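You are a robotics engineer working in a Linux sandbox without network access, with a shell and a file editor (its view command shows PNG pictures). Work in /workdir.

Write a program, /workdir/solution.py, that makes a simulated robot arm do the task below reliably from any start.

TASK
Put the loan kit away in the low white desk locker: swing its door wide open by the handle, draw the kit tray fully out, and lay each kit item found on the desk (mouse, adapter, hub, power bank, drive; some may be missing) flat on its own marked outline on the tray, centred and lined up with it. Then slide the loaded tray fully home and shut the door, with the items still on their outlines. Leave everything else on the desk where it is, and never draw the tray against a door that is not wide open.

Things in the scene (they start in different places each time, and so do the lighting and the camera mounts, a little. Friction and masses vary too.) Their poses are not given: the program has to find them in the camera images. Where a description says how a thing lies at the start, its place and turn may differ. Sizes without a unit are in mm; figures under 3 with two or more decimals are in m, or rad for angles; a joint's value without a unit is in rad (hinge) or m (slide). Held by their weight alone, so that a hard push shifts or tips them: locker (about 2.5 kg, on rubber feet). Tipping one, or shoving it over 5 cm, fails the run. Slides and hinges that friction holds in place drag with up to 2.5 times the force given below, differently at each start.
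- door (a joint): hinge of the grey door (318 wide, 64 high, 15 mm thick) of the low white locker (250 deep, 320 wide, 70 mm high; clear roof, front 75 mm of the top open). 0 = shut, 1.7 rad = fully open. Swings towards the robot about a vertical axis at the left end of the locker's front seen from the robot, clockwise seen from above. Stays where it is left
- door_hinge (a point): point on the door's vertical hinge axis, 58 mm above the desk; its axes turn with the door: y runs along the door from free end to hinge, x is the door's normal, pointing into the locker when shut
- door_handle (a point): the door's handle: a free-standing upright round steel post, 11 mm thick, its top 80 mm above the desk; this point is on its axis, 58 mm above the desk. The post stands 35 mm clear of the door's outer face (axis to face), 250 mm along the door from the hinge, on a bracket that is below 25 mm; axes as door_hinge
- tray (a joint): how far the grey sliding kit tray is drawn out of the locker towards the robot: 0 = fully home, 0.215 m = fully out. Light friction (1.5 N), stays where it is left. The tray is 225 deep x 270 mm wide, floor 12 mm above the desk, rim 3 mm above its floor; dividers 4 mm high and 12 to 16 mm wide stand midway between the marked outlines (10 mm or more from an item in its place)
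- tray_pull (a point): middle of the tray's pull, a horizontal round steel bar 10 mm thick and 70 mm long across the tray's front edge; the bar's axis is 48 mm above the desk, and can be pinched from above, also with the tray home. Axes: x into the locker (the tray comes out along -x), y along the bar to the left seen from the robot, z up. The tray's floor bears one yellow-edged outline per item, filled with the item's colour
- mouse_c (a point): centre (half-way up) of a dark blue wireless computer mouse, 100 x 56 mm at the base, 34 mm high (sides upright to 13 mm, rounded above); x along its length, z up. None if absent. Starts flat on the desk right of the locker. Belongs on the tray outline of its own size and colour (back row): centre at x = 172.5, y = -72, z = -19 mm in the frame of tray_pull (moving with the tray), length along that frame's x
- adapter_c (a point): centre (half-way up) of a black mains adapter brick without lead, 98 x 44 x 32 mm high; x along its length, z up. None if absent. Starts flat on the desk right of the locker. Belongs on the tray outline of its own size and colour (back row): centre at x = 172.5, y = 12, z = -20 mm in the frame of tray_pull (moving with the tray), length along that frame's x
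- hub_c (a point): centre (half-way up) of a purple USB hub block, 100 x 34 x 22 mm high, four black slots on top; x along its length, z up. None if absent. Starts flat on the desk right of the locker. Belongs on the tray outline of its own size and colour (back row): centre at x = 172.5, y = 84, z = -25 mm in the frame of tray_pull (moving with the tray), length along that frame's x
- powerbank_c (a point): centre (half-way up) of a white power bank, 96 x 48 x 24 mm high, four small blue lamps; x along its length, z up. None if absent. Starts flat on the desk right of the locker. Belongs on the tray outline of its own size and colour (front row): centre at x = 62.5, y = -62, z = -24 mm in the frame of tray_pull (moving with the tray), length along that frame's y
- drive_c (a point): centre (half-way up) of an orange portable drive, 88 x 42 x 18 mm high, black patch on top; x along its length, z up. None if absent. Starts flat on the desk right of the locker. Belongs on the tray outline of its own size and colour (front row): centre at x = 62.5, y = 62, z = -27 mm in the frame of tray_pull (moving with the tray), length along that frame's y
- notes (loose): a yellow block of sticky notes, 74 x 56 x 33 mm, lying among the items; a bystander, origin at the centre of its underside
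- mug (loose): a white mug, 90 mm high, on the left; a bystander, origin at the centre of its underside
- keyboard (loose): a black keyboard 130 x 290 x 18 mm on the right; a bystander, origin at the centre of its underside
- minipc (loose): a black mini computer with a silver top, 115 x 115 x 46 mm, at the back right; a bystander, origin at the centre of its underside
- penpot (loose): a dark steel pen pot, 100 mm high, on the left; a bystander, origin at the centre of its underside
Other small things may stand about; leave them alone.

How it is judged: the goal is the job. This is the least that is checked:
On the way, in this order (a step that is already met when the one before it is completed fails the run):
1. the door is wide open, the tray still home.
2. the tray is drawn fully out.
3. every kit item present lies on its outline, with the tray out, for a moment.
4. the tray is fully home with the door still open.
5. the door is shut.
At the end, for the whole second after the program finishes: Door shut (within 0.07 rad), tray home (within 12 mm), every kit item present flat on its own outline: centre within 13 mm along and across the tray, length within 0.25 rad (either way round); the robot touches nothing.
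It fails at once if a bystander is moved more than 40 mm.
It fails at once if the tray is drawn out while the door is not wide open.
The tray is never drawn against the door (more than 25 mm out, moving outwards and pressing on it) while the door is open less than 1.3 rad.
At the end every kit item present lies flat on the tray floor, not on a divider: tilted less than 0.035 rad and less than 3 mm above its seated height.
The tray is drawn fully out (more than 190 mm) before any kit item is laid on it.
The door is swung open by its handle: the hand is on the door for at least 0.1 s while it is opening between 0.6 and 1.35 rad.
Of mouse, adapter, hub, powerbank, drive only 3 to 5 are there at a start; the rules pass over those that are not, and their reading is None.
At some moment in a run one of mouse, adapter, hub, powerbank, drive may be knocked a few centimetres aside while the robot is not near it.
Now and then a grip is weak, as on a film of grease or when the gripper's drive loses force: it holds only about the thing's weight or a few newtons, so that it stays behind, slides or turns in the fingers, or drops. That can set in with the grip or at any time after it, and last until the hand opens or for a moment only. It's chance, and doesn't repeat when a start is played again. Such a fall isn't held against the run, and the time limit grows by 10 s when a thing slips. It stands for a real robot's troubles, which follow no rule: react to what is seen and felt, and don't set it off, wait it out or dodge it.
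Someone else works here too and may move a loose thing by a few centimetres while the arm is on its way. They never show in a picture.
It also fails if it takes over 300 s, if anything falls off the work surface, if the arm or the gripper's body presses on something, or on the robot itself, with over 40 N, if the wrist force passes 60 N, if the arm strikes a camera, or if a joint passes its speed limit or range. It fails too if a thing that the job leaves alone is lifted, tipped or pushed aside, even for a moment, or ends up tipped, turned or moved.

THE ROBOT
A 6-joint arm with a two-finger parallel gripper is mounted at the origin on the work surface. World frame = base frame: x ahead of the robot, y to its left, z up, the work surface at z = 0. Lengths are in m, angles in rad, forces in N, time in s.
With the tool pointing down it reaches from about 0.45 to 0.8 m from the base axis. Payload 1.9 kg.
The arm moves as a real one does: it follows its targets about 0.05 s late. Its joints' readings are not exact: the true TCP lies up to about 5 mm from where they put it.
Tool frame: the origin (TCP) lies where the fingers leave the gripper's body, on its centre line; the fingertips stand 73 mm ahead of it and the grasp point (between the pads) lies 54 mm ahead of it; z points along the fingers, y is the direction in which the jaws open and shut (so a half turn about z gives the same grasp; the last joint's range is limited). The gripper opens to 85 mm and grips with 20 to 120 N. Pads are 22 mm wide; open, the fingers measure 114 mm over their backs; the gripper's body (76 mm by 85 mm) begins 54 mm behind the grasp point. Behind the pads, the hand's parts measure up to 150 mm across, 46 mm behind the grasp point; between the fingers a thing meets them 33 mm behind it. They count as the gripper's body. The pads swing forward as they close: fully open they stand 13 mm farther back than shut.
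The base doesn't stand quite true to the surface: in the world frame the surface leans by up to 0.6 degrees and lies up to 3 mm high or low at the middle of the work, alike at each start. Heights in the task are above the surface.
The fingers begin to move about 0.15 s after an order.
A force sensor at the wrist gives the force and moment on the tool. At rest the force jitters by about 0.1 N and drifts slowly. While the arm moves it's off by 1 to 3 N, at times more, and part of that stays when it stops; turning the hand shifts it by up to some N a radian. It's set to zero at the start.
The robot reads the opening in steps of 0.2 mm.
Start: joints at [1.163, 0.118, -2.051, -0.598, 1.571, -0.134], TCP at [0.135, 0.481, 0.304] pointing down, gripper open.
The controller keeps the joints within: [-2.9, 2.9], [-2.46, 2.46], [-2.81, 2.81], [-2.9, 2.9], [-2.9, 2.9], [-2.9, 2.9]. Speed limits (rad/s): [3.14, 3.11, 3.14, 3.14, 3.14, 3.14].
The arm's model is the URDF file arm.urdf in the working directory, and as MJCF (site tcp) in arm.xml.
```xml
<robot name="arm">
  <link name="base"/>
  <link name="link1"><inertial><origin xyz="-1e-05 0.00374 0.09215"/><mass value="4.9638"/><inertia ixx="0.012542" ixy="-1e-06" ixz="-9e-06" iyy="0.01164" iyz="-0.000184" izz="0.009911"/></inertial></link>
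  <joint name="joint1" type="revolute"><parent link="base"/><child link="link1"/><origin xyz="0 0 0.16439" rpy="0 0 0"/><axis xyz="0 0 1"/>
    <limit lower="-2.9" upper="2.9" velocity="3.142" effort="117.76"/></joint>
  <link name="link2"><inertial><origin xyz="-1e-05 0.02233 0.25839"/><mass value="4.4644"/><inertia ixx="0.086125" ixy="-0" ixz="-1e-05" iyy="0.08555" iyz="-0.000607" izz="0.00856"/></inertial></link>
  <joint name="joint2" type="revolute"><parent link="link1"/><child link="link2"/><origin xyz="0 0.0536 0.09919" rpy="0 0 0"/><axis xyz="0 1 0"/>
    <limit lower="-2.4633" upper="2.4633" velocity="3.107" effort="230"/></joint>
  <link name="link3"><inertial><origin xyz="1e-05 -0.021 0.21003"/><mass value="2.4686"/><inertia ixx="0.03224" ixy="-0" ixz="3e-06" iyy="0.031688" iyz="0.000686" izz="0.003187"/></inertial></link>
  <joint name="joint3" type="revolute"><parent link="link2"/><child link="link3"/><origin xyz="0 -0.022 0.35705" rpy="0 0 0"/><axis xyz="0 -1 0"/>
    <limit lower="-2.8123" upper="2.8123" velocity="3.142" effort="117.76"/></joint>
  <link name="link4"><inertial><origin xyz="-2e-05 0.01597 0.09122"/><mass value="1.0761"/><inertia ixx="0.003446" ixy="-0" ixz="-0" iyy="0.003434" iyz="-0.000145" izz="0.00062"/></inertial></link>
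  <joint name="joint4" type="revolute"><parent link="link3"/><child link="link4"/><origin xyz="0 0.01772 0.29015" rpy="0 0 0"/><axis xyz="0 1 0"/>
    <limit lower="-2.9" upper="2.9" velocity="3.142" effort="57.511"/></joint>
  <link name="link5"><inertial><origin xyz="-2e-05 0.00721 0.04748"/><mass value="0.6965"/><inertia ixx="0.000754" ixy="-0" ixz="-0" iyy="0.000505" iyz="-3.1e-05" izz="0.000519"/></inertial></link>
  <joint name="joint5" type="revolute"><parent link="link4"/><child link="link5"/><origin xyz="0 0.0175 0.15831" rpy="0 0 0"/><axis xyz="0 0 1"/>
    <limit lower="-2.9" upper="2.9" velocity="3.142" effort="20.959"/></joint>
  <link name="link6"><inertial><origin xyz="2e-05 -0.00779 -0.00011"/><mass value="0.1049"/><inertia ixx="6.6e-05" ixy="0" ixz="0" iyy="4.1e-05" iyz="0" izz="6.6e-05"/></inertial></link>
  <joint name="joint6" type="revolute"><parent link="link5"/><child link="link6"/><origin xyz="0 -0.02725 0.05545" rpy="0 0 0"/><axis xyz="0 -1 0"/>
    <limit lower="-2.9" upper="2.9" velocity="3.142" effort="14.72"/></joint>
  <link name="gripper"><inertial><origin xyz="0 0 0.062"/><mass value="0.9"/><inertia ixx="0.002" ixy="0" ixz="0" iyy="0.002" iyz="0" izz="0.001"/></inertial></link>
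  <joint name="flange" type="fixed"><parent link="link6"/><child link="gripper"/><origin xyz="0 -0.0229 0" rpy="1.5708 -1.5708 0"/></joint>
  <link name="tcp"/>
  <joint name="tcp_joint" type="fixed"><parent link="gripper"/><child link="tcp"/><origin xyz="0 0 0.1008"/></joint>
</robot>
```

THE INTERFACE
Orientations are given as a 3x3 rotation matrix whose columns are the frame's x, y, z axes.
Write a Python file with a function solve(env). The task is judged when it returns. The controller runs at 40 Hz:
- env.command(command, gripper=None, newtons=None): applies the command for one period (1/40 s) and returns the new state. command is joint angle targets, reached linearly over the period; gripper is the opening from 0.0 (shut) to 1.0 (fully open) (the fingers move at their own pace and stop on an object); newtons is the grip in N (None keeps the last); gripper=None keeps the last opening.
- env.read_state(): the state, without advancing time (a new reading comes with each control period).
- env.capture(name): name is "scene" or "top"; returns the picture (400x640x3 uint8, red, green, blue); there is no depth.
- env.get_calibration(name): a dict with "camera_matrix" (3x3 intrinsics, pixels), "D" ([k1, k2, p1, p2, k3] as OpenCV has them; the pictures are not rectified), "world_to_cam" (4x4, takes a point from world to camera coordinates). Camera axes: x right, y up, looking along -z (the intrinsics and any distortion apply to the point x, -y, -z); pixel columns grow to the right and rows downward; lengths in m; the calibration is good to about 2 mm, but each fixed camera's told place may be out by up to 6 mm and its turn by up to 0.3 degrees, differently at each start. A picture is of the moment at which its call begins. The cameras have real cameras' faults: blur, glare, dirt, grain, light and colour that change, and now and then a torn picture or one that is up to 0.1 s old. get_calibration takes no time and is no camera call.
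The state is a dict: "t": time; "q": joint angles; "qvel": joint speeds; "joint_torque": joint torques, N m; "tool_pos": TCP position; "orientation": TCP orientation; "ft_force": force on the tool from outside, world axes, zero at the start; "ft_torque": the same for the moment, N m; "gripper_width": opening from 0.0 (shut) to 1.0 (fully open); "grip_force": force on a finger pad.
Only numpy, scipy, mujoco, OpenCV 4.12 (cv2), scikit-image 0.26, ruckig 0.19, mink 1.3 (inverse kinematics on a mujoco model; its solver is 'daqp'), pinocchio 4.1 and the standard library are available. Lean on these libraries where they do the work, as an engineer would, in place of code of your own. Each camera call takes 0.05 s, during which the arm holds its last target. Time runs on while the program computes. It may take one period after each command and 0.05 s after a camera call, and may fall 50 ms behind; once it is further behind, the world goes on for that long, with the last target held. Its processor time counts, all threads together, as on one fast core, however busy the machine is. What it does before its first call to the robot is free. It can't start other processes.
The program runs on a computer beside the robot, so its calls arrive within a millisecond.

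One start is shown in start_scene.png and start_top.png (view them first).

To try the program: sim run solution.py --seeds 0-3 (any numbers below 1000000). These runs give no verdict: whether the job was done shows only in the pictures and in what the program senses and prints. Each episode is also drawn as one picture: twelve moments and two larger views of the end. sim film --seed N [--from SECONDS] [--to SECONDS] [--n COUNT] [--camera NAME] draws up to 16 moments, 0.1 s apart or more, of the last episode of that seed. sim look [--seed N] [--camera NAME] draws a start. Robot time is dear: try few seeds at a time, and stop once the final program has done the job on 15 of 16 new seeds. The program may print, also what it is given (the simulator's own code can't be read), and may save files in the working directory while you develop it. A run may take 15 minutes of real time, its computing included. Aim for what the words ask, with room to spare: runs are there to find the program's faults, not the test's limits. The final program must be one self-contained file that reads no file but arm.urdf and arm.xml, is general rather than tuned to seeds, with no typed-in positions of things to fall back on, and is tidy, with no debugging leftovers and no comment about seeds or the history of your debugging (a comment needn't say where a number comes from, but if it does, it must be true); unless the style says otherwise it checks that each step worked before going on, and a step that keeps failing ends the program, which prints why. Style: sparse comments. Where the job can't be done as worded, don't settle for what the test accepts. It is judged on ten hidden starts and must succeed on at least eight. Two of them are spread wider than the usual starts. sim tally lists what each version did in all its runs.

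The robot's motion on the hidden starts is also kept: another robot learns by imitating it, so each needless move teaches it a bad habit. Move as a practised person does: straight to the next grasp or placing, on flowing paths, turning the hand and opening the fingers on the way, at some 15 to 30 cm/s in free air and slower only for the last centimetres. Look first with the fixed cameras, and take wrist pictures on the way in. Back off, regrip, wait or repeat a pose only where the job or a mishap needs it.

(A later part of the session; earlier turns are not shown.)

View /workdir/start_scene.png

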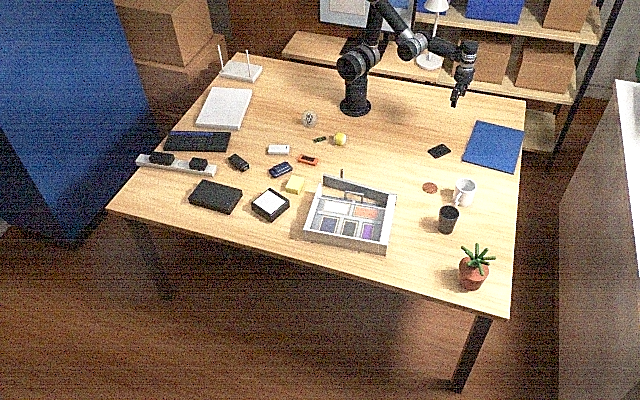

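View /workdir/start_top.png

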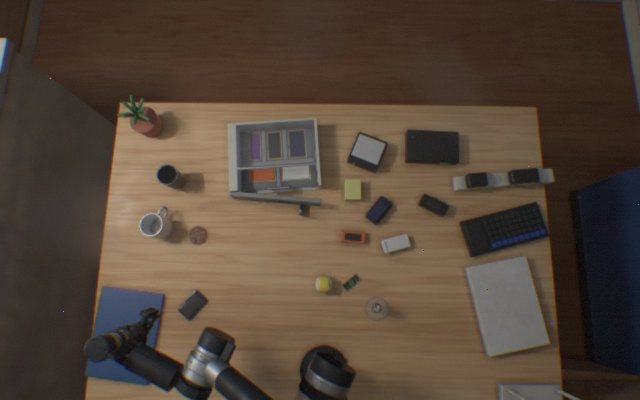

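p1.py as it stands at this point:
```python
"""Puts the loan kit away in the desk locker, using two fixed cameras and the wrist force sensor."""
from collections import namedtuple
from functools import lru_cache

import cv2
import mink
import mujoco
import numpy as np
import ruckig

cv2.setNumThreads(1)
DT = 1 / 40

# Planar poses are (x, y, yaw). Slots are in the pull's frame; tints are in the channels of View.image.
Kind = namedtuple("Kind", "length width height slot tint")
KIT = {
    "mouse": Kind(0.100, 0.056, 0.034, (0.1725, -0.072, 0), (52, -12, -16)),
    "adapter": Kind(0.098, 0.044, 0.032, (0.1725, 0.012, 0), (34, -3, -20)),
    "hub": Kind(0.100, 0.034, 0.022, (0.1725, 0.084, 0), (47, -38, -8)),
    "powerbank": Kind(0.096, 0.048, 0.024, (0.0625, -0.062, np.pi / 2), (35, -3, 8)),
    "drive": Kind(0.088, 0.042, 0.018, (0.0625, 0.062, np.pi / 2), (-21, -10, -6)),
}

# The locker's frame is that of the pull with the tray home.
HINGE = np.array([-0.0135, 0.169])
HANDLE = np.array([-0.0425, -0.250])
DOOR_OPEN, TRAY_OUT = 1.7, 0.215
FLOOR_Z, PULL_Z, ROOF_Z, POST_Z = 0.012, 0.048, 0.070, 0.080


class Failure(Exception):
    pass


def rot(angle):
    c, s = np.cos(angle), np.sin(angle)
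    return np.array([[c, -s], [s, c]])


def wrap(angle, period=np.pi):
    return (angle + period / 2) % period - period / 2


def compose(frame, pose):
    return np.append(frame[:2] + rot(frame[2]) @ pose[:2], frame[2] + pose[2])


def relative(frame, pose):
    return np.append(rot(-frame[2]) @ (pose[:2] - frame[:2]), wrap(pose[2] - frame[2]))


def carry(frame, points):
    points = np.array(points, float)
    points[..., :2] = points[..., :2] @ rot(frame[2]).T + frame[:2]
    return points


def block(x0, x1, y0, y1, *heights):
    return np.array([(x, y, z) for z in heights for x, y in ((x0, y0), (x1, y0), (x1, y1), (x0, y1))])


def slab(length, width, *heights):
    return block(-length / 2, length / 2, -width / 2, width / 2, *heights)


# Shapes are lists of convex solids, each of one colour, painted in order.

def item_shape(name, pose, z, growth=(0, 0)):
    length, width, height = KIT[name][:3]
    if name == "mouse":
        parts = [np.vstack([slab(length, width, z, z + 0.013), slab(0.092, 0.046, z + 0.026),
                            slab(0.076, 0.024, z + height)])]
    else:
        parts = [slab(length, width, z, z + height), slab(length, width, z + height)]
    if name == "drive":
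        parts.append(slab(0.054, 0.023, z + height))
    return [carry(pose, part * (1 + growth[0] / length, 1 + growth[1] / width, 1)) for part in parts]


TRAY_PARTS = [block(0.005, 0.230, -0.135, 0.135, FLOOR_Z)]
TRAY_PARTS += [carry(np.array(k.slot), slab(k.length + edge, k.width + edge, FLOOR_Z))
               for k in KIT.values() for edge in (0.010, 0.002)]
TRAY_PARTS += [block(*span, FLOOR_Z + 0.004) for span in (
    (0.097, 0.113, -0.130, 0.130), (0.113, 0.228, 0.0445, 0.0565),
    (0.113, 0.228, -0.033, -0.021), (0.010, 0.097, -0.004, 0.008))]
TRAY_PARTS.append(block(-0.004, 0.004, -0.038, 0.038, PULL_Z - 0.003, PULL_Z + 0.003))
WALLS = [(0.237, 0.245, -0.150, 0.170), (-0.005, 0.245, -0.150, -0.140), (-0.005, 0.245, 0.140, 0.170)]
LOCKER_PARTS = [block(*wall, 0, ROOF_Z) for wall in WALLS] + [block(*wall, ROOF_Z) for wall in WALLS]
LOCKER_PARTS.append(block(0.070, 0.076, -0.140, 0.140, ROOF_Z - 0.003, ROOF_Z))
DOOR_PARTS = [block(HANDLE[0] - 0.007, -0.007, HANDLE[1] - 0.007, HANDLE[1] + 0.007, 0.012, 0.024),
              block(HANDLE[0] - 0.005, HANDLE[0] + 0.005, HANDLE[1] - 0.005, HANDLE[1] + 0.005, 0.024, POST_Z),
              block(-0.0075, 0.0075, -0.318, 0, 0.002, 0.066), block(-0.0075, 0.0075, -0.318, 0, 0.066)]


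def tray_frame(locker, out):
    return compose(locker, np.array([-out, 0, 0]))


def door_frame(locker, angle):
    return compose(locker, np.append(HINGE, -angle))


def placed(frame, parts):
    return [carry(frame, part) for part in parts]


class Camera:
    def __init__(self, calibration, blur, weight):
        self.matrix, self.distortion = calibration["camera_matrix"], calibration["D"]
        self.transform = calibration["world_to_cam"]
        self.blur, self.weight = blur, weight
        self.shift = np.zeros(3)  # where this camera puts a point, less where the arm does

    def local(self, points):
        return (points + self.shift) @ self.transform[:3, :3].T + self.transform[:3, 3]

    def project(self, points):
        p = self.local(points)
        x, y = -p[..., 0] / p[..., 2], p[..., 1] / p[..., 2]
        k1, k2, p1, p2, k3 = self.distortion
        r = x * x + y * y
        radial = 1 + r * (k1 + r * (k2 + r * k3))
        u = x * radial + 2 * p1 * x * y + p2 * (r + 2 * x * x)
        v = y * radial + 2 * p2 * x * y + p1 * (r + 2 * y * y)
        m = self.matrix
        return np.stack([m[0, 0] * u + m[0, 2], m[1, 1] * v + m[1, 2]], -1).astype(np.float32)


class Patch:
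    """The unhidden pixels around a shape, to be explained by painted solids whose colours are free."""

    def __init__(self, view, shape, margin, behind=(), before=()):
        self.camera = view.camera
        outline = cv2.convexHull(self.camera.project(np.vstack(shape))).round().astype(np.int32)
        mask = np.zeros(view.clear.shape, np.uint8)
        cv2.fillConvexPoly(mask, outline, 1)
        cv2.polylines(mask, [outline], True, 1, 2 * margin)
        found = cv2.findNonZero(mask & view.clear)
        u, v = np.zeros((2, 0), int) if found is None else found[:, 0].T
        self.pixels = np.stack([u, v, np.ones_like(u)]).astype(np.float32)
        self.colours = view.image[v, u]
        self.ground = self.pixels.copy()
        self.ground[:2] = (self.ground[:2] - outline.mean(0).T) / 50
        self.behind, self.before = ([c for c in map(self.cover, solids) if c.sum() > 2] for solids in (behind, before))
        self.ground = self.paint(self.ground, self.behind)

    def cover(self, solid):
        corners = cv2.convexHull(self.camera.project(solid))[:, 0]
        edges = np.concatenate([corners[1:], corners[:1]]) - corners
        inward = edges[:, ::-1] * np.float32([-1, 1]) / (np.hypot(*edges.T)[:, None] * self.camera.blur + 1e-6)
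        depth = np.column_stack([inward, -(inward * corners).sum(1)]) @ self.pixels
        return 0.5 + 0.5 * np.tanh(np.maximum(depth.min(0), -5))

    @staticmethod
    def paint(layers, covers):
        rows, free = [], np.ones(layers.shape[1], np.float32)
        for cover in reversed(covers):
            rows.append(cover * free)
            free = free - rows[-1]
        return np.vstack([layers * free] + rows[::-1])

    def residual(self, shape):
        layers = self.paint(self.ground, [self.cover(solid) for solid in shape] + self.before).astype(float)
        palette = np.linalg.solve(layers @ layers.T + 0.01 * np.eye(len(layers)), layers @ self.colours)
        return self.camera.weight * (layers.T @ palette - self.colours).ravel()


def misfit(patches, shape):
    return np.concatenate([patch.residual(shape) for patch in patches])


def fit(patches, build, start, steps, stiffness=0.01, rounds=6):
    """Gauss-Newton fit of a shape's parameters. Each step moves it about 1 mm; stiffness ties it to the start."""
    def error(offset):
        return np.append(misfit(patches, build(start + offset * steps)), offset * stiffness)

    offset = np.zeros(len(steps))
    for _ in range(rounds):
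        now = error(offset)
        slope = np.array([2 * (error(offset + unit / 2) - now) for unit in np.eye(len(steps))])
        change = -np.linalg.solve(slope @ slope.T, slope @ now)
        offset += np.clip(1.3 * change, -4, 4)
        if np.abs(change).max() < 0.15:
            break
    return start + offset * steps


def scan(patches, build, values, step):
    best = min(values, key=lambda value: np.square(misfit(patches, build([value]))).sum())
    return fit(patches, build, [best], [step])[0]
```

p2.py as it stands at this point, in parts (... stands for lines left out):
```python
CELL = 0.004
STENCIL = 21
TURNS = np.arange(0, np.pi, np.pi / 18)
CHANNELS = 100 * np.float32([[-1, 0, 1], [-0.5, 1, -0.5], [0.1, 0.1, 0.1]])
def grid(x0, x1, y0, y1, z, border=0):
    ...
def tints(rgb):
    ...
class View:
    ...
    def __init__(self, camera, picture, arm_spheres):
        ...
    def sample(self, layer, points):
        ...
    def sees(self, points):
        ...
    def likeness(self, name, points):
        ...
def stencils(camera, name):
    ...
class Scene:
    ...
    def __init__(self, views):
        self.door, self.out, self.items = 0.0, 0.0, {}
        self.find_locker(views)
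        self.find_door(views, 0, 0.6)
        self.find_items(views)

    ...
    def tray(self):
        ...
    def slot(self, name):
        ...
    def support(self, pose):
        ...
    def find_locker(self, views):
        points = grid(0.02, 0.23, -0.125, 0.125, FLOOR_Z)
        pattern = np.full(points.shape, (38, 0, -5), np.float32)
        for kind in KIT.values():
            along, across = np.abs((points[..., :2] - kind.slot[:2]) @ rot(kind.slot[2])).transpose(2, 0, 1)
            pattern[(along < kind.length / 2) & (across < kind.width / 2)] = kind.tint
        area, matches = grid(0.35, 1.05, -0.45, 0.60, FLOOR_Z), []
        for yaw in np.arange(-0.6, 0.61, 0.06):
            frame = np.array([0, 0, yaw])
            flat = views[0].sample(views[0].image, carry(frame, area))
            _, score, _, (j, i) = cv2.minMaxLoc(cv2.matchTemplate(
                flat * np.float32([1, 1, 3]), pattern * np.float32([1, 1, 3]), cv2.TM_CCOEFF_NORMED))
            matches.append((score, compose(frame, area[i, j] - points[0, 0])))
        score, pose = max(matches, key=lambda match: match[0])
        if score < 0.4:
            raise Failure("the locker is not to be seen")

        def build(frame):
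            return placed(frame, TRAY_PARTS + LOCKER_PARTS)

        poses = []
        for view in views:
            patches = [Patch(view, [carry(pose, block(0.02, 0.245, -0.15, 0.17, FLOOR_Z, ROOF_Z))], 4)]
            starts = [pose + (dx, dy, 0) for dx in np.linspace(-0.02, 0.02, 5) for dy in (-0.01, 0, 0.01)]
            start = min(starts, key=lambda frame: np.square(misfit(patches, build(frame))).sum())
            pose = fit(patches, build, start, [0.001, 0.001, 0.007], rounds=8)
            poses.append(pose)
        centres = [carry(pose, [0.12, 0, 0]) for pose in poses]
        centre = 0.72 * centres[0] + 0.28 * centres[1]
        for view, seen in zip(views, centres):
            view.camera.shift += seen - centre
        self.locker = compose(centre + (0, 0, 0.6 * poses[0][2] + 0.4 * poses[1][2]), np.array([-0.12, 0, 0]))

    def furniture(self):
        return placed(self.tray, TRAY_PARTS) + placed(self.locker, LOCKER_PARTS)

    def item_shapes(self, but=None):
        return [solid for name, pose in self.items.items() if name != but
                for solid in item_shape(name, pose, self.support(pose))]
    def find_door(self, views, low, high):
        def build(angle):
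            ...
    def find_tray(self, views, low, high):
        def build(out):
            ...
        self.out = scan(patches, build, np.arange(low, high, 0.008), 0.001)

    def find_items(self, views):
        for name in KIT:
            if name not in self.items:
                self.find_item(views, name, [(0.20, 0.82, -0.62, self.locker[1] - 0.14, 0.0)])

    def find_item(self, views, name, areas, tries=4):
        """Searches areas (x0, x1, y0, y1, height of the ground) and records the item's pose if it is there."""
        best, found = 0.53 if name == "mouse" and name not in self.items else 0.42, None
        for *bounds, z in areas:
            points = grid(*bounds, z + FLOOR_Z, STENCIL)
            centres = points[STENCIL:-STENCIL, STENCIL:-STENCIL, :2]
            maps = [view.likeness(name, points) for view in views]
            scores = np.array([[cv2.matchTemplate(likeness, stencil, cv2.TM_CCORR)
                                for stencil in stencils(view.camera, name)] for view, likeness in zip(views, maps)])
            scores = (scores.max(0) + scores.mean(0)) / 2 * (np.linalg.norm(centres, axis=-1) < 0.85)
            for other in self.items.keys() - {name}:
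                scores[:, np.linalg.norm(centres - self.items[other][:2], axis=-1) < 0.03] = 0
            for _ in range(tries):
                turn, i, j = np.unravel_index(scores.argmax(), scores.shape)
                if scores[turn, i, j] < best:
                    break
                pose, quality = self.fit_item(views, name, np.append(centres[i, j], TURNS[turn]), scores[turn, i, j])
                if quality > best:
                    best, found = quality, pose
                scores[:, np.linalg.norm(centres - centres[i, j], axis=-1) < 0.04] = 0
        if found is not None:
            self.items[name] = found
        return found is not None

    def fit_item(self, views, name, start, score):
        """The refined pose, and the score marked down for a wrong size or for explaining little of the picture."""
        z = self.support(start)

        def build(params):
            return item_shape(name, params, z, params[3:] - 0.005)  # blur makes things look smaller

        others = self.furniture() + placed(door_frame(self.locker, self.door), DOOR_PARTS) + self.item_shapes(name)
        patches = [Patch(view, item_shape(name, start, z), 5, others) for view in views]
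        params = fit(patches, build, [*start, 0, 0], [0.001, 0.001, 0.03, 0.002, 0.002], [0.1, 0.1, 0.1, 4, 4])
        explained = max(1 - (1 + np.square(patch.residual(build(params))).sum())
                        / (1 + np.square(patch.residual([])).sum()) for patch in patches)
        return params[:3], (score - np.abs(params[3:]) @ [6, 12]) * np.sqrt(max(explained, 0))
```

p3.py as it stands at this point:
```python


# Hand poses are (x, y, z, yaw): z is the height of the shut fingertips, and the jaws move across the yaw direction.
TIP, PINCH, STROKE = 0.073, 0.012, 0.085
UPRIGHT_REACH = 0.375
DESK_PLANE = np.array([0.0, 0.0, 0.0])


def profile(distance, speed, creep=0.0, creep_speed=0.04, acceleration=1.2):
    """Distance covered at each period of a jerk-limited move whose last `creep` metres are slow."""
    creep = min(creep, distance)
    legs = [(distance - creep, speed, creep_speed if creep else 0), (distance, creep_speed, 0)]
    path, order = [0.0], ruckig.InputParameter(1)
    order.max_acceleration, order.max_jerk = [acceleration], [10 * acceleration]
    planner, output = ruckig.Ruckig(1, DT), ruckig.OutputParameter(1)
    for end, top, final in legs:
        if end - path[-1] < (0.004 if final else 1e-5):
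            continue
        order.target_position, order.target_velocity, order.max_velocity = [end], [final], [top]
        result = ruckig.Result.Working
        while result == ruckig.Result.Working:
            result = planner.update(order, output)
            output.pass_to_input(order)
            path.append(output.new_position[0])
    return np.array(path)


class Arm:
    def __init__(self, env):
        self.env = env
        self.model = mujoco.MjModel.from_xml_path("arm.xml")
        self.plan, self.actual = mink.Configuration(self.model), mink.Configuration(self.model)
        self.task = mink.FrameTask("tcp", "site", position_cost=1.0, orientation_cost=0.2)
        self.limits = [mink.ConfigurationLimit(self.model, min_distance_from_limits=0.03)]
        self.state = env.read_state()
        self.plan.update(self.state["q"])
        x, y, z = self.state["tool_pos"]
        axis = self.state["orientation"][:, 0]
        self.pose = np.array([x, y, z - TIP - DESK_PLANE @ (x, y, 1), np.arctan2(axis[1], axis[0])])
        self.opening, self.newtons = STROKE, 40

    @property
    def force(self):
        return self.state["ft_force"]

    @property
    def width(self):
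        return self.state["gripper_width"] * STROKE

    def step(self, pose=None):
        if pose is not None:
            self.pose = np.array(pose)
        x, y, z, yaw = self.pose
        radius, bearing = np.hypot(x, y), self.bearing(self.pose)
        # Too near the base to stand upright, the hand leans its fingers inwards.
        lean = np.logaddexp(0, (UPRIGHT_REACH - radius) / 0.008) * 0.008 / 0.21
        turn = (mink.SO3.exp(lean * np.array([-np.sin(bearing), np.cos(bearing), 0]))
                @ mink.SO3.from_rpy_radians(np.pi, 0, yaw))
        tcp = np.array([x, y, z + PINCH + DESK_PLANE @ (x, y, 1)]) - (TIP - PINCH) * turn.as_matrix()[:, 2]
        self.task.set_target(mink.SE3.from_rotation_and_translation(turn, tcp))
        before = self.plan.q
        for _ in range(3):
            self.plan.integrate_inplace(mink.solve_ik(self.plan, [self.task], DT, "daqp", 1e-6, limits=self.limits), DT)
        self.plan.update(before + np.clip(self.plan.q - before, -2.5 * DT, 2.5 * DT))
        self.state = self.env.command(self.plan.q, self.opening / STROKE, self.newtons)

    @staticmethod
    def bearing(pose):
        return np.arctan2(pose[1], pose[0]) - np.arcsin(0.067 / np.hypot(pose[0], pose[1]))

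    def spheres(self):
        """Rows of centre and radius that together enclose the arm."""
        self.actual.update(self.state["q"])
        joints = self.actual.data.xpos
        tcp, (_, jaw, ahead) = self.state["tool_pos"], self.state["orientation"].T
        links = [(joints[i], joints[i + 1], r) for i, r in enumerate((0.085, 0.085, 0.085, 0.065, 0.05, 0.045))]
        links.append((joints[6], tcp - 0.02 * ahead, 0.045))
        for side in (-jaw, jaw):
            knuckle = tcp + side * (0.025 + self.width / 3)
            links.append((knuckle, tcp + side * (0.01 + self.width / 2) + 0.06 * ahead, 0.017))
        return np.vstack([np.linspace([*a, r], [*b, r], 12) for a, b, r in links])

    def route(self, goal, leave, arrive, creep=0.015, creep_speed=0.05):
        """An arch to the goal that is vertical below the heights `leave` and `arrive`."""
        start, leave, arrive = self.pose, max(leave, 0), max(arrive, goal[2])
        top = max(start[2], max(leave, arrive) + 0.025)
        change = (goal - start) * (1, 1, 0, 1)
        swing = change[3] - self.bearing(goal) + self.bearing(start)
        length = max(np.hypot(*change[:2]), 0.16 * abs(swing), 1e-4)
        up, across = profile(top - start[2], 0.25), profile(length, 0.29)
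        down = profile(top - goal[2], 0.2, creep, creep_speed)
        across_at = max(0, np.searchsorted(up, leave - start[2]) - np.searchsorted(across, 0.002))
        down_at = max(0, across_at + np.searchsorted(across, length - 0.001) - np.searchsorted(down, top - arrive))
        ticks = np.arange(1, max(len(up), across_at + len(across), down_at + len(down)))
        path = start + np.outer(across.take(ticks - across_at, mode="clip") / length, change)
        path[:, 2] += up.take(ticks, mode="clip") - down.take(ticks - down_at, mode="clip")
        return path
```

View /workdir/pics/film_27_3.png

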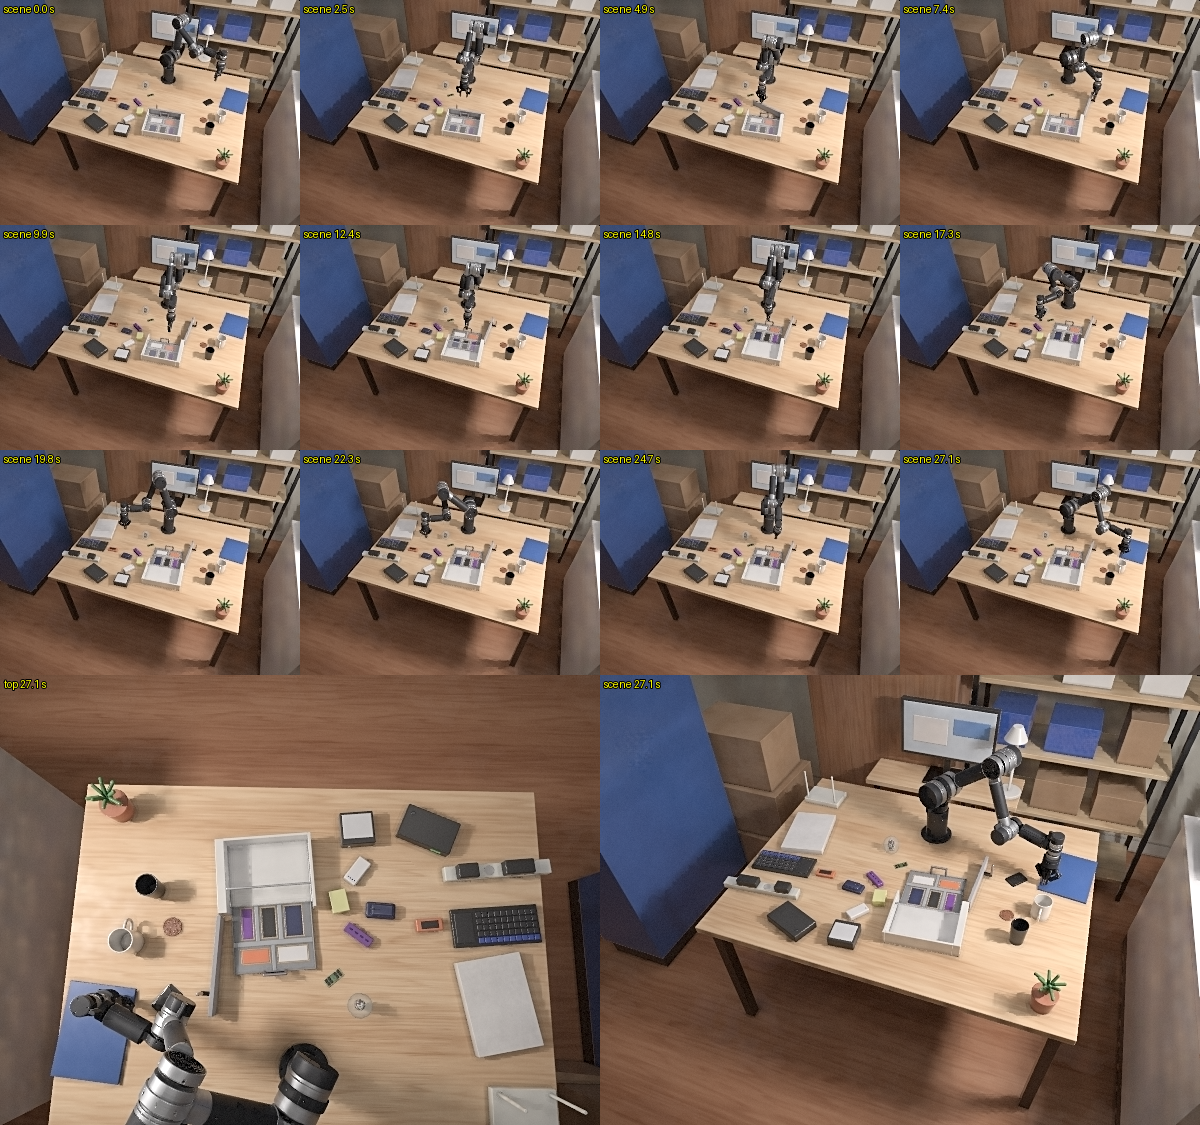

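```bash
cd /workdir; python3 - <<'E'
s=open('p1.py').read()+open('p2.py').read()+open('p3.py').read()
def cut(a,b,new=''):
    global s
    i=s.index(a);j=s.index(b,i);s=s[:i]+new+s[j:]
cut("def scan(","CELL = ")
cut("def tray_frame","class Camera",'''def tray_frame(locker, out):
    return compose(locker, np.array([-out, 0, 0]))


def door_frame(locker, angle):
    return compose(locker, np.append(HINGE, -angle))


def locker_shape(locker, out=0.0, door=None, cargo=()):
    """The locker with its tray and door; the cargo is solids in the tray's frame."""
    shape = [carry(locker, LOCKER_FLOOR)]
    shape += [carry(tray_frame(locker, out), part) for part in (*TRAY_PARTS, *cargo)]
    shape += [carry(locker, part) for part in LOCKER_PARTS]
    if door is not None:
        shape += [carry(door_frame(locker, door), part) for part in DOOR_PARTS]
    return shape


''')
s=s.replace("LOCKER_PARTS = [","LOCKER_FLOOR = block(-0.005, 0.245, -0.150, 0.170, 0.005)\nLOCKER_PARTS = [")
s=s.replace("def __init__(self, view, shape, margin, behind=(), before=()):","def __init__(self, view, shape, margin, behind=()):")
s=s.replace("else found[:, 0].T","else found[::1 if len(found) < 5000 else 3, 0].T")
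cut("        self.behind, self.before","    def cover",'''        self.ground = self.paint(self.ground, [cover for cover in map(self.cover, behind) if cover.sum() > 2])

''')
s=s.replace(" + self.before)",")")
s=s.replace("        self.find_door(views, 0, 0.6)\n        self.find_items(views)","        self.track(views, doors=np.arange(0, 0.6, 0.025))\n        self.discover(views)")
cut("        def build(frame):","        poses = []")
s=s.replace("misfit(patches, build(frame))","misfit(patches, locker_shape(frame))").replace("fit(patches, build, start, [0.001, 0.001, 0.007]","fit(patches, locker_shape, start, [0.001, 0.001, 0.007]")
cut("    def furniture(","    def find_item(",'''    def shapes(self, names):
        return [solid for name in names for solid in item_shape(name, self.items[name], self.support(self.items[name]))]

    def track(self, views, outs=None, doors=None):
        """Refits the locker's pose and joints, starting from the best of the given joint values."""
        cargo = {name: relative(self.tray, pose) for name, pose in self.items.items() if self.support(pose) == FLOOR_Z}
        solids = [solid for name, pose in cargo.items() for solid in item_shape(name, pose, FLOOR_Z)]

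        def build(params):
            return locker_shape(params[:3], *params[3:], solids)

        starts = [np.array([*self.locker, out, door]) for out in ([self.out] if outs is None else outs)
                  for door in ([self.door] if doors is None else doors)]
        sweep = [solid for start in starts[::2] for solid in build(start)]
        patches = [Patch(view, sweep, 4, self.shapes(n for n in self.items if n not in cargo)) for view in views]
        start = min(starts, key=lambda params: np.square(misfit(patches, build(params))).sum())
        params = fit(patches, build, start, [0.001, 0.001, 0.005, 0.001, 0.004], stiffness=3, rounds=3)
        self.locker, self.out, self.door = params[:3], params[3], params[4]
        self.items.update({name: compose(self.tray, pose) for name, pose in cargo.items()})

    def shift(self, cameras, offset):
        """Moves all that the cameras report by the offset at which the arm has felt it."""
        offset = np.append(offset, 0)
        for camera in cameras:
            camera.shift -= offset
        self.locker = self.locker + offset
        self.items = {name: pose + offset for name, pose in self.items.items()}

    def seated(self, name):
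        along, across, turn = np.abs(relative(self.slot(name), self.items[name]))
        return max(along + turn * KIT[name].width / 2, across + turn * KIT[name].length / 2) < 0.0085

    def discover(self, views):
        for name in KIT:
            if name not in self.items:
                self.find_item(views, name, [(0.22, 0.82, -0.60, self.locker[1] - 0.14, 0.0)],
                               0.53 if name == "mouse" else 0.42, 4)

    def find_near(self, views, name, least=0.35):
        x, y, _ = pose = self.items[name]
        return self.find_item(views, name, [(x - 0.06, x + 0.06, y - 0.06, y + 0.06, self.support(pose))], least, 1)

    def find_anywhere(self, views, name):
        x, y, _ = compose(self.tray, np.array([0.12, 0, 0]))
        areas = [(0.22, 0.82, -0.60, y + 0.14, 0.0), (x - 0.14, x + 0.14, y - 0.15, y + 0.15, FLOOR_Z)]
        return self.find_item(views, name, areas, 0.42, 4)

''')
s=s.replace("areas, tries=4):","areas, least, tries):").replace('best, found = 0.53 if name == "mouse" and name not in self.items else 0.42, None','best, found = least, None')
s=s.replace("self.furniture() + placed(door_frame(self.locker, self.door), DOOR_PARTS) + self.item_shapes(name)","locker_shape(self.locker, self.out, self.door) + self.shapes(n for n in self.items if n != name)")
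s=s.replace("UPRIGHT_REACH = 0.375","UPRIGHT_REACH = 0.372").replace("DESK_PLANE = np.array([0.0, 0.0, 0.0])","DESK_PLANE = np.array([0.0, 0.005, -0.001])")
s=s.replace("top = max(start[2], max(leave, arrive) + 0.025)","top = max(start[2], max(leave, arrive) + 0.03)").replace("start, leave, arrive = self.pose, max(leave, 0), max(arrive, goal[2])","start, arrive = self.pose, max(arrive, goal[2] - 0.03)")
s+='''
    def grip(self, opening, newtons=None):
        self.opening, self.newtons = min(opening, STROKE), newtons or self.newtons
        self.ordered = self.state["t"]

    def settle(self, done, limit=1.0):
        """Holds still until the fingers have answered the last order and `done` holds."""
        self.step()
        while self.state["t"] < self.ordered + (0.2 if done() else limit):
            self.step()

    def yaws(self, pose):
        """The equivalent hand turns for a grasp that the last joint can reach."""
        return [yaw for yaw in wrap(pose[2]) + np.pi * np.arange(-1, 2) if abs(yaw - self.bearing(pose)) < 2.75]

    def travel(self, path, trouble=None, glance=None, close=False):
        """Follows a path; returns "done", "contact" if the hand lands on something, or "trouble" if it braked.

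        `trouble` is asked at each period and `glance`, which may take a picture, once just before the descent."""
        ticks = np.arange(len(path))
        glance_at = np.argmax(np.linalg.norm(path[:, :2] - path[-1, :2], axis=1) < 0.012) if glance else -np.inf
        tick, pace, braking, load = -1.0, 1.0, False, self.force[2]
        while tick < ticks[-1] and pace > 0:
            pace = pace - 0.15 if braking else min(1.0, 0.4 + 0.2 * abs(tick - glance_at))
            tick += max(pace, 0)
            pose = np.array([np.interp(tick, ticks, column) for column in path.T])
            sinking = pose[2] < self.pose[2]
            if close and self.opening and not braking and tick > ticks[-1] - 4:
                self.grip(0)
            self.step(pose)
            if sinking and self.force[2] - load > (5 if tick > ticks[-1] - 20 and pose[2] < path[-1, 2] + 0.01 else 10):
                self.step(self.pose + (0, 0, self.height() - self.pose[2], 0))
                return "contact"
            load += 0.1 * (self.force[2] - load)
            if glance and tick >= glance_at:
                braking, glance = glance(), None
            braking = braking or bool(trouble and trouble())
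        return "trouble" if braking else "done"

    def height(self):
        x, y, z = self.state["tool_pos"] + (TIP - PINCH) * self.state["orientation"][:, 2]
        return z - PINCH - DESK_PLANE @ (x, y, 1)

    def pinch(self):
        """Finishes closing on a fixed bar, giving way along the jaws; returns the force reading of the free hand."""
        readings = []
        for _ in range(5):
            self.step()
            readings.append(self.force)
        tare, held = np.median(readings, 0), 0
        jaw = np.append(rot(self.pose[3])[:, 1], 0)
        for _ in range(40):
            push = (self.force - tare) @ jaw
            held += self.width < 0.013
            if held > 3 and abs(push) < 2:
                break
            self.step(self.pose + np.append(jaw, 0) * np.clip(GIVE * push, -0.03, 0.03) * DT)
        return tare

    def guide(self, course, length, tare):
        """Moves a held handle along course(distance), giving way across it, up to its end or a stop.

        Returns the distance covered and whether the handle is still held."""
        offset, drag, covered = self.pose - course(0), 0.0, 0.0
        for covered in profile(length, 0.2, 0.014, 0.03, 0.6):
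            ahead = (course(covered + 0.001) - course(covered))[:3] / 0.001
            force = self.force - tare
            resistance = -force @ ahead
            if not 0.005 < self.width < 0.02:
                return covered, False
            if resistance > 16 or (covered > length - 0.014 and resistance > max(drag, 0) + 3.5):
                self.step(course(covered - 0.0025) + offset)
                return covered - 0.0025, True
            drag += 0.1 * (resistance - drag)
            offset[:3] += np.clip(GIVE * (force + resistance * ahead), -0.04, 0.04) * DT
            self.step(course(covered) + offset)
        return covered, True


ATTEMPTS = 4
DOOR_WIDE = 1.64
CLEAR_Z = 0.065
LOADING_ORDER = ("hub", "drive", "adapter", "mouse", "powerbank")  # far side first: nothing is carried over an item


class Job:
    def __init__(self, env):
        self.env, self.arm = env, Arm(env)
        self.cameras = {"top": Camera(env.get_calibration("top"), blur=1.5, weight=1.0),
                        "scene": Camera(env.get_calibration("scene"), blur=1.2, weight=0.6)}
        self.views = self.look(shots=3)
        self.scene = Scene(self.views)
        self.picks = dict.fromkeys(KIT, 0)

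    def run(self):
        self.swing_door(DOOR_WIDE, 0.1, "open")
        self.slide_tray(TRAY_OUT, 0.010, "come fully out")
        self.load_tray()
        self.slide_tray(0.0, 0.006, "go fully home")
        self.swing_door(0.0, 0.04, "shut")
        self.arm.travel(self.arm.pose + np.outer(profile(0.08, 0.2), (0, 0, 1, 0)))
        print("Put away:", ", ".join(self.scene.items))

    def look(self, names=("top", "scene"), shots=1):
        views = []
        for name in names:
            pictures = [self.env.capture(name) for _ in range(shots)]
            picture = np.sort(pictures, 0)[shots // 2] if shots > 1 else pictures[0]
            views.append(View(self.cameras[name], picture, self.arm.spheres()))
        return views

    def let_go(self, opening):
        """Orders the fingers open and takes pictures while they move."""
        self.arm.grip(opening)
        self.arm.step()
        self.views = self.look()

    def handle_pose(self, angle):
        # The post swivels between the pads, which stay square to the arm so that the hand can lean.
        point = compose(door_frame(self.scene.locker, angle), np.append(HANDLE, 0))
        return np.array([*point[:2], 0.050, self.arm.bearing(point)])

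    def swing_door(self, goal, tolerance, wording):
        arm, scene = self.arm, self.scene
        for attempt in range(ATTEMPTS + 1):
            start, sense = scene.door, np.sign(goal - scene.door)
            arm.grip(0.045 if start < 0.4 else 0.030, 20)
            target = self.handle_pose(start)
            outcome = arm.travel(arm.route(target, 0.085, 0.092), close=True)
            covered, held = 0.0, False
            if outcome == "done":
                tare = arm.pinch()
                if start < 0.4 and arm.width > 0.008:
                    scene.shift(self.cameras.values(), (arm.pose - target)[:2])
                length = abs(goal - start) * DOOR_RADIUS + (0.006 if goal == 0 else 0)
                covered, held = arm.guide(lambda s: self.handle_pose(start + sense * s / DOOR_RADIUS), length, tare)
            self.let_go(0.028)
            spread = np.arange(-0.06, 0.07, 0.03) if held else np.arange(-0.42, 0.43, 0.03)
            scene.track(self.views, doors=np.clip(start + sense * covered / DOOR_RADIUS + spread, 0, DOOR_OPEN))
            arm.settle(lambda: arm.width > 0.02)
            if abs(scene.door - goal) < tolerance:
                return
        raise Failure(f"the door would not {wording}; it stands at {scene.door:.2f} rad")

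    def grasp_pull(self):
        arm = self.arm
        pull = self.scene.tray + (0, 0, np.pi / 2)
        yaw = min(arm.yaws(pull), key=lambda option: abs(option - arm.pose[3]))
        path = arm.route(np.array([*pull[:2], PULL_Z - PINCH, yaw]), 0.085 if arm.pose[2] > 0.045 else CLEAR_Z, 0.07)
        return arm.travel(path, self.opener(0.034, 20), close=True) == "done"

    def opener(self, opening, newtons):
        """A callback that sets the fingers once they have risen clear of what they let go of."""
        def callback():
            nonlocal opening
            if opening and self.arm.pose[2] > 0.04:
                self.arm.grip(opening, newtons)
                opening = None

        return callback

    def slide_tray(self, goal, tolerance, wording):
        arm, scene = self.arm, self.scene
        for _ in range(ATTEMPTS + 1):
            if goal and scene.door < DOOR_WIDE - 0.15:
                self.swing_door(DOOR_WIDE, 0.1, "open")
            start, sense = scene.out, np.sign(goal - scene.out)
            covered, held = 0.0, False
            if self.grasp_pull():
                if goal == 0 and start > 0.19 and not self.check_tray():
                    arm.grip(0.030)
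                    arm.settle(lambda: arm.width > 0.02)
                    self.load_tray()
                    continue
                tare = arm.pinch()
                origin, outwards = arm.pose, np.append(-rot(scene.locker[2])[:, 0], (0, 0))
                covered, held = arm.guide(lambda s: origin + sense * s * outwards, abs(goal - start) + 0.003, tare)
            self.let_go(0.028)
            spread = np.arange(-0.008, 0.009, 0.008) if held else np.arange(-0.12, 0.121, 0.008)
            scene.track(self.views, outs=np.clip(start + sense * covered + spread, 0, TRAY_OUT))
            miss = relative(scene.tray, arm.pose[:3])[0]
            if held and goal and abs(miss) < 0.014:
                scene.shift(self.cameras.values(), miss * rot(scene.locker[2])[:, 0])
            arm.settle(lambda: arm.width > 0.02)
            if abs(scene.out - goal) < tolerance:
                return
        raise Failure(f"the tray would not {wording}; it stands {1000 * scene.out:.0f} mm out")

    def load_tray(self):
        scene = self.scene
        while waiting := [name for name in LOADING_ORDER if name in scene.items and not scene.seated(name)]:
            for name in waiting:
                scene.find_near(self.views, name)
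            grasps = {name: self.plan_grasp(name) for name in waiting}
            name = min(waiting, key=lambda option: max(grasps[option][0], 0.5))
            self.picks[name] += 1
            if self.picks[name] > ATTEMPTS + 2:
                raise Failure(f"the {name} could not be laid on its outline")
            _, gap, offset = grasps[name]
            if not (self.pick(name, gap, offset) and self.place(name)):
                self.recover(name)

    def plan_grasp(self, name):
        """(cost, gap beside each pad, offset along the item) of the grasp that best keeps clear of other things."""
        view, pose, half = self.views[0], self.scene.items[name], KIT[name].width / 2
        if self.scene.support(pose):
            return 0.0, 0.008, 0.0
        busy = (np.linalg.norm(view.image[..., :2], axis=-1) > 18).astype(np.uint8) & view.clear
        own = cv2.convexHull(view.camera.project(item_shape(name, pose, 0, (0.014, 0.014))[0]))
        cv2.fillConvexPoly(busy, own.round().astype(np.int32), 0)
        options = []
        for gap in (0.013, 0.009, 0.006):
            for offset in (0, -0.012, 0.012, -0.024, 0.024):
                finger = grid(offset - 0.014, offset + 0.014, half + 0.004, half + gap + 0.018, 0.02)
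                overlap = view.sample(busy, carry(pose, np.vstack([finger, finger * (1, -1, 1)]))).mean()
                options.append((12 * overlap + 40 * (0.013 - gap) + 20 * abs(offset), gap, offset))
        return min(options)

    def pick(self, name, gap, offset):
        arm, scene, kind = self.arm, self.scene, KIT[name]
        pose = scene.items[name]

        def moved():
            found = scene.find_near(self.look(["scene"]), name, 0.2)
            change, scene.items[name] = np.abs(relative(pose, scene.items[name])), pose
            return found and bool((change > (0.008, 0.007, 0.2)).any())

        point = compose(pose, np.array([offset, 0, 0]))
        yaw = min(arm.yaws(point), key=lambda option: abs(option - arm.pose[3])
                  + min(abs(option - other) for other in arm.yaws(scene.slot(name))))
        ground = scene.support(pose)
        path = arm.route(np.array([*point[:2], ground + self.grasp_height(name), yaw]), CLEAR_Z, CLEAR_Z + ground, 0.02, 0.06)
        if arm.travel(path, self.opener(kind.width + 2 * gap, 25), moved, close=True) != "done":
            return False
        self.check_tray(track=True)
        arm.settle(lambda: arm.state["grip_force"] > 10)
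        return abs(arm.width - kind.width) < 0.005

    @staticmethod
    def grasp_height(name):
        return 0.004 if name == "mouse" else 0.007

    def place(self, name):
        arm, scene, kind = self.arm, self.scene, KIT[name]
        slot = scene.slot(name)
        yaw = min(arm.yaws(slot), key=lambda option: abs(option - arm.pose[3]))
        offset = (arm.pose[:2] - scene.items[name][:2]) @ rot(arm.pose[3])[:, 0]
        goal = np.array([*slot[:2] + offset * rot(yaw)[:, 0], FLOOR_Z + self.grasp_height(name) - 0.003, yaw])

        def dropped():
            return arm.width < kind.width - 0.008

        path = arm.route(goal, max(CLEAR_Z, arm.pose[2]), CLEAR_Z, 0.008, 0.02)
        if arm.travel(path, dropped) == "trouble":
            scene.items[name] = arm.pose[[0, 1, 3]]
            return False
        scene.items[name] = slot
        self.let_go(kind.width + 0.012)
        arm.settle(lambda: arm.width > kind.width + 0.006)
        return True

    def check_tray(self, track=False):
        """Whether the items laid so far are still on their outlines; a doubt is settled by fresh pictures."""
        scene = self.scene
        doubtful = laid = [name for name in scene.items if scene.seated(name)]
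        views = self.look()
        if track:
            scene.track(views)
        for name in laid:
            before = scene.items[name]
            if scene.find_near(views, name) and not scene.seated(name):
                scene.items[name] = before
                scene.find_near(self.look(shots=3), name)
        return all(map(scene.seated, laid))

    def recover(self, name):
        """Lets go and finds an item again that has moved or slipped, taking the arm out of the way if need be."""
        arm, scene = self.arm, self.scene
        if not arm.opening:
            arm.grip(max(arm.width, KIT[name].width) + 0.014)
            arm.settle(lambda: arm.width > arm.opening - 0.004)
        if arm.pose[2] < CLEAR_Z:
            arm.travel(arm.pose + np.outer(profile(CLEAR_Z + 0.03 - arm.pose[2], 0.25), (0, 0, 1, 0)))
        self.views = self.look()
        if scene.find_near(self.views, name, 0.45):
            return
        for side in (1, -1):
            arm.travel(arm.route(np.array([0.30, 0.40 * side, 0.16, arm.pose[3]]), CLEAR_Z, 0, 0))
            self.views = self.look(shots=3)
            if scene.find_anywhere(self.views, name):
                return
        raise Failure(f"the {name} is nowhere to be seen")


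def solve(env):
    try:
        Job(env).run()
    except Failure as failure:
        print("Stopped:", failure)
'''
s=s.replace("DOOR_OPEN, TRAY_OUT = 1.7, 0.215","DOOR_RADIUS = np.linalg.norm(HANDLE)\nDOOR_OPEN, TRAY_OUT = 1.7, 0.215").replace("UPRIGHT_REACH = 0.372","UPRIGHT_REACH = 0.372\nGIVE = 0.0013  # m/s per newton")
s=s.replace("self.opening, self.newtons = STROKE, 40","self.opening, self.newtons, self.ordered = STROKE, 20, 0.0")
open('solution.py','w').write(s)
E
rm p1.py p2.py p3.py vis.py exp.py
cat > harness.py <<'E'

import pickle,zlib
PROBE=__PROBE__
class Rec:
    def __init__(s,env): s.env=env;s.L=[];s.I=[];s.job=None;s.tag=''
    def __getattr__(s,n): return getattr(s.env,n)
    def command(s,*a):
        st=s.env.command(*a);s.L.append((s.tag,s.arm.pose.copy(),s.arm.opening,st));return st
    def capture(s,n):
        im=s.env.capture(n);sc=getattr(s.job,'scene',None)
        s.I.append(dict(t=s.env.read_state()['t'],n=n,im=im,sp=s.arm.spheres(),tag=s.tag,shift=s.job.cameras[n].shift.copy(),sc=sc and dict(locker=sc.locker.copy(),out=sc.out,door=sc.door,items=dict(sc.items))));return im
def mm(x): return (np.array(x)*1000).round().astype(int).tolist()
def solve(env):
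    R=Rec(env);T=[]
    key='%08x'%zlib.crc32(env.get_calibration('top')['world_to_cam'].tobytes())
    def say(*a): T.append('%.2f '%env.read_state()['t']+' '.join(map(str,a)))
    def hook(c,n,f=None,tag=True):
        o=getattr(c,n)
        def w(s,*a,**k):
            old=R.tag
            if tag:R.tag=old+'/'+n
            r=o(s,*a,**k);R.tag=old
            if f:
                m=f(s,r,*a)
                if m:say(old,n,m)
            return r
        setattr(c,n,w)
    oi=Arm.__init__
    def ai(s,e): oi(s,e);R.arm=s
    Arm.__init__=ai
    Q=[0]
    def fi(s,r,v,n,st,sc): Q[0]=(round(float(sc),2),round(float(r[1]),2))
    hook(Scene,'fit_item',fi,False)
    def fn(s,r,v,n,*a):
        q,Q[0]=Q[0],0
        return f"{n} {len(v)} {r} {q} {mm(s.items[n]) if not s.support(s.items[n]) else 'slot%s'%mm(relative(s.slot(n),s.items[n]))}"
    hook(Scene,'find_near',fn,False);hook(Scene,'find_anywhere',fn,False)
    hook(Scene,'discover',lambda s,r,*a:str({n:mm(p) for n,p in s.items.items()}),False)
    hook(Scene,'track',lambda s,r,*a:f"{mm(s.locker)} out {s.out*1000:.1f} door {s.door:.3f}",False)
    hook(Scene,'shift',lambda s,r,c,o:str(np.round(o*1000,1)),False)
    hook(Arm,'travel',lambda s,r,*a:f"{r} {mm(s.pose)} dz {1000*(s.pose[2]-a[0][-1,2]):.1f} w {s.width*1000:.1f}")
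    hook(Arm,'pinch',lambda s,r,*a:f"w {s.width*1000:.1f}")
    hook(Arm,'guide',lambda s,r,c,l,*t:f"{r[0]*1000:.1f}/{l*1000:.1f} {r[1]} off {mm(s.pose-c(r[0]))}")
    for n in('swing_door','slide_tray','check_tray'):hook(Job,n)
    for n in('pick','place','recover'):hook(Job,n,lambda s,r,*a:f"{a} {r} w {s.arm.width*1000:.1f}")
    job=R.job=Job.__new__(Job)
    try:
        job.__init__(R);first=dict(job.scene.items);job.run();job.look(shots=3)
        if PROBE:
            arm=job.arm;arm.grip(0);R.tag='probe'
            for p in [compose(job.scene.locker,np.array([-.12,.06,0]))]+[first[n] for n in sorted(first,key=lambda n:first[n][0])[::len(first)-1]]:
                arm.travel(arm.route(np.array([p[0],p[1],.007,wrap(p[2])]),.09,.09,.005,.015))
                f0=arm.force[2]
                while arm.force[2]-f0<4 and arm.pose[2]>-.012: arm.step(arm.pose-(0,0,.0003,0))
                say('PROBE',mm(p[:2]),round(1000*(arm.state['tool_pos'][2]-TIP),1))
    except Failure as f: print('Stopped:',f)
    finally:
        print('KEY',key)
        pickle.dump(dict(L=R.L,I=R.I,T=T,cal={n:env.get_calibration(n) for n in('top','scene')}),open(f'data/r_{key}.pkl','wb'))
E
cat > go.sh <<'E'
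#!/bin/bash
cd /workdir; (cat solution.py; sed "s/__PROBE__/${2:-0}/" harness.py) > dev.py
sim run dev.py --seeds $1 | tee run.log | grep -v -e KEY -e 'printed:'
python3 - <<'P'
import re,os,pickle
for s,k in re.findall(r'seed (\d+):.*?KEY (\w+)',open('run.log').read(),re.S):
    os.rename(f'data/r_{k}.pkl',f'data/r{s}.pkl');open(f'data/r{s}.txt','w').write('\n'.join(pickle.load(open(f'data/r{s}.pkl','rb'))['T'])+'\n')
P
E
chmod +x go.sh; ./go.sh 3-3 1; cat data/r3.txt
```

```text
seed 3: ran (58.9 s, 2.5 s of it while the program computed)
  peaks (forces smoothed over 0.04 s; joint_speed as a share of its limit): {'wrist_N': 12.18, 'joint_speed': 0.53}; upsets: ['mouse was moved 25 mm at 3.4 s', 'drive knocked at 36.8 s']
    Stopped: the drive could not be laid on its outline
seed 3 drawn, picture: /workdir/pics/film_28_3.png
1 run
0.74  track [523, 118, 129] out -0.7 door 0.017
0.97  discover {'mouse': [529, -272, 1515], 'hub': [433, -175, 967], 'powerbank': [650, -169, 2501], 'drive': [471, -413, 1683]}
3.79 /swing_door travel done [473, 31, 50, -77] dz 0.0 w 44.9
4.29 /swing_door pinch w 10.1
4.29 /swing_door shift [0.1 1.2]
7.24 /swing_door guide 411.6/411.6 True off [-3, -3, 0, -3]
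7.47 /swing_door track [523, 117, 135] out -1.0 door 1.626
9.74 /slide_tray travel done [524, 118, 36, 1706] dz 0.0 w 34.0
10.04 /slide_tray pinch w 8.9
11.87 /slide_tray guide 214.4/219.0 True off [0, -1, -2, 0]
12.08 /slide_tray track [523, 117, 133] out 212.2 door 1.624
12.08 /slide_tray shift [-2.6 -0.4]
12.11  find_near hub 2 True (0.92, 0.88) [431, -174, 968]
12.11  find_near drive 2 True (0.83, 0.76) [469, -412, 1680]
12.17  find_near mouse 2 True (0.85, 0.78) [514, -250, 1510]
12.17  find_near powerbank 2 True (0.91, 0.87) [647, -168, 2501]
13.68 /pick/travel find_near hub 1 True (0.79, 0.75) [439, -172, 973]
14.53 /pick travel done [431, -174, 7, 968] dz 0.0 w 60.0
14.68 /pick/check_tray track [521, 117, 132] out 212.3 door 1.620
14.76  pick ('hub', 0.013, 0) True w 33.3
17.23 /place travel contact [470, 195, 21, 132] dz 4.8 w 33.3
17.46  place ('hub',) True w 42.6
17.46  find_near drive 2 True (0.82, 0.75) [469, -412, 1679]
17.51  find_near mouse 2 True (0.86, 0.8) [513, -250, 1505]
17.51  find_near powerbank 2 True (0.92, 0.88) [647, -168, 2501]
20.17 /pick/travel find_near drive 1 True (0.6, 0.48) [478, -409, 1665]
20.24 /pick travel trouble [469, -403, 82, 1656] dz 75.2 w 67.9
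20.24  pick ('drive', 0.013, 0) False w 67.9
20.34 /recover find_near drive 2 False (0.49, 0.35) [469, -412, 1679]
23.52 /recover travel done [300, 400, 160, 1656] dz 0.0 w 67.9
23.93 /recover find_anywhere drive 2 True (0.86, 0.22) [469, -412, 1682]
23.93  recover ('drive',) None w 67.9
23.93  find_near drive 2 True (0.82, 0.75) [469, -412, 1683]
23.99  find_near mouse 2 True (0.86, 0.79) [513, -250, 1504]
23.99  find_near powerbank 2 True (0.91, 0.87) [647, -168, 2502]
27.17 /pick/travel find_near drive 1 True (0.59, 0.49) [477, -409, 1664]
27.24 /pick travel trouble [467, -404, 78, 1682] dz 71.0 w 67.9
27.24  pick ('drive', 0.013, 0) False w 67.9
27.34 /recover find_near drive 2 False (0.49, 0.36) [469, -412, 1683]
30.54 /recover travel done [300, 400, 160, 1682] dz 0.0 w 67.9
30.95 /recover find_anywhere drive 2 True (0.85, 0.23) [469, -412, 1678]
30.95  recover ('drive',) None w 67.9
30.95  find_near drive 2 True (0.81, 0.75) [469, -412, 1678]
31.00  find_near mouse 2 True (0.86, 0.79) [513, -250, 1504]
31.00  find_near powerbank 2 True (0.91, 0.87) [647, -168, 2501]
34.17 /pick/travel find_near drive 1 True (0.58, 0.47) [477, -409, 1669]
34.25 /pick travel trouble [467, -404, 78, 1678] dz 71.0 w 67.9
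34.25  pick ('drive', 0.013, 0) False w 67.9
34.35 /recover find_near drive 2 False (0.5, 0.36) [469, -412, 1678]
37.55 /recover travel done [300, 400, 160, 1678] dz 0.0 w 67.9
37.94 /recover find_anywhere drive 2 True (0.86, 0.22) [445, -342, 1684]
37.94  recover ('drive',) None w 67.9
37.94  find_near drive 2 True (0.83, 0.74) [445, -342, 1687]
37.99  find_near mouse 2 True (0.85, 0.79) [514, -250, 1505]
37.99  find_near powerbank 2 True (0.91, 0.87) [647, -168, 2502]
40.92 /pick/travel find_near drive 1 True (0.58, 0.47) [453, -340, 1658]
40.99 /pick travel trouble [443, -335, 78, 1687] dz 71.0 w 67.9
40.99  pick ('drive', 0.013, 0) False w 67.9
41.09 /recover find_near drive 2 False (0.48, 0.37) [445, -342, 1687]
44.02 /recover travel done [300, 400, 160, 1687] dz 0.0 w 67.9
44.42 /recover find_anywhere drive 2 True (0.86, 0.23) [445, -342, 1684]
44.42  recover ('drive',) None w 67.9
44.42  find_near drive 2 True (0.82, 0.74) [445, -342, 1687]
44.48  find_near mouse 2 True (0.85, 0.79) [514, -250, 1506]
44.48  find_near powerbank 2 True (0.91, 0.87) [647, -168, 2502]
47.35 /pick/travel find_near drive 1 True (0.58, 0.48) [453, -340, 1657]
47.42 /pick travel trouble [443, -335, 78, 1687] dz 71.0 w 67.9
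47.42  pick ('drive', 0.013, 0) False w 67.9
47.52 /recover find_near drive 2 False (0.48, 0.36) [445, -342, 1687]
50.45 /recover travel done [300, 400, 160, 1687] dz 0.0 w 67.9
50.86 /recover find_anywhere drive 2 True (0.85, 0.22) [445, -342, 1683]
50.86  recover ('drive',) None w 67.9
50.86  find_near drive 2 True (0.82, 0.75) [445, -342, 1685]
50.92  find_near mouse 2 True (0.85, 0.78) [514, -250, 1506]
50.92  find_near powerbank 2 True (0.91, 0.87) [647, -168, 2501]
53.84 /pick/travel find_near drive 1 True (0.57, 0.47) [453, -340, 1655]
53.92 /pick travel trouble [443, -335, 78, 1685] dz 71.0 w 67.9
53.92  pick ('drive', 0.013, 0) False w 67.9
54.02 /recover find_near drive 2 False (0.47, 0.37) [445, -342, 1685]
56.94 /recover travel done [300, 400, 160, 1685] dz 0.0 w 67.9
57.35 /recover find_anywhere drive 2 True (0.85, 0.22) [445, -342, 1685]
57.35  recover ('drive',) None w 67.9
57.35  find_near drive 2 True (0.82, 0.74) [445, -342, 1687]
57.40  find_near mouse 2 True (0.85, 0.78) [514, -250, 1507]
57.40  find_near powerbank 2 True (0.91, 0.87) [647, -168, 2502]
```

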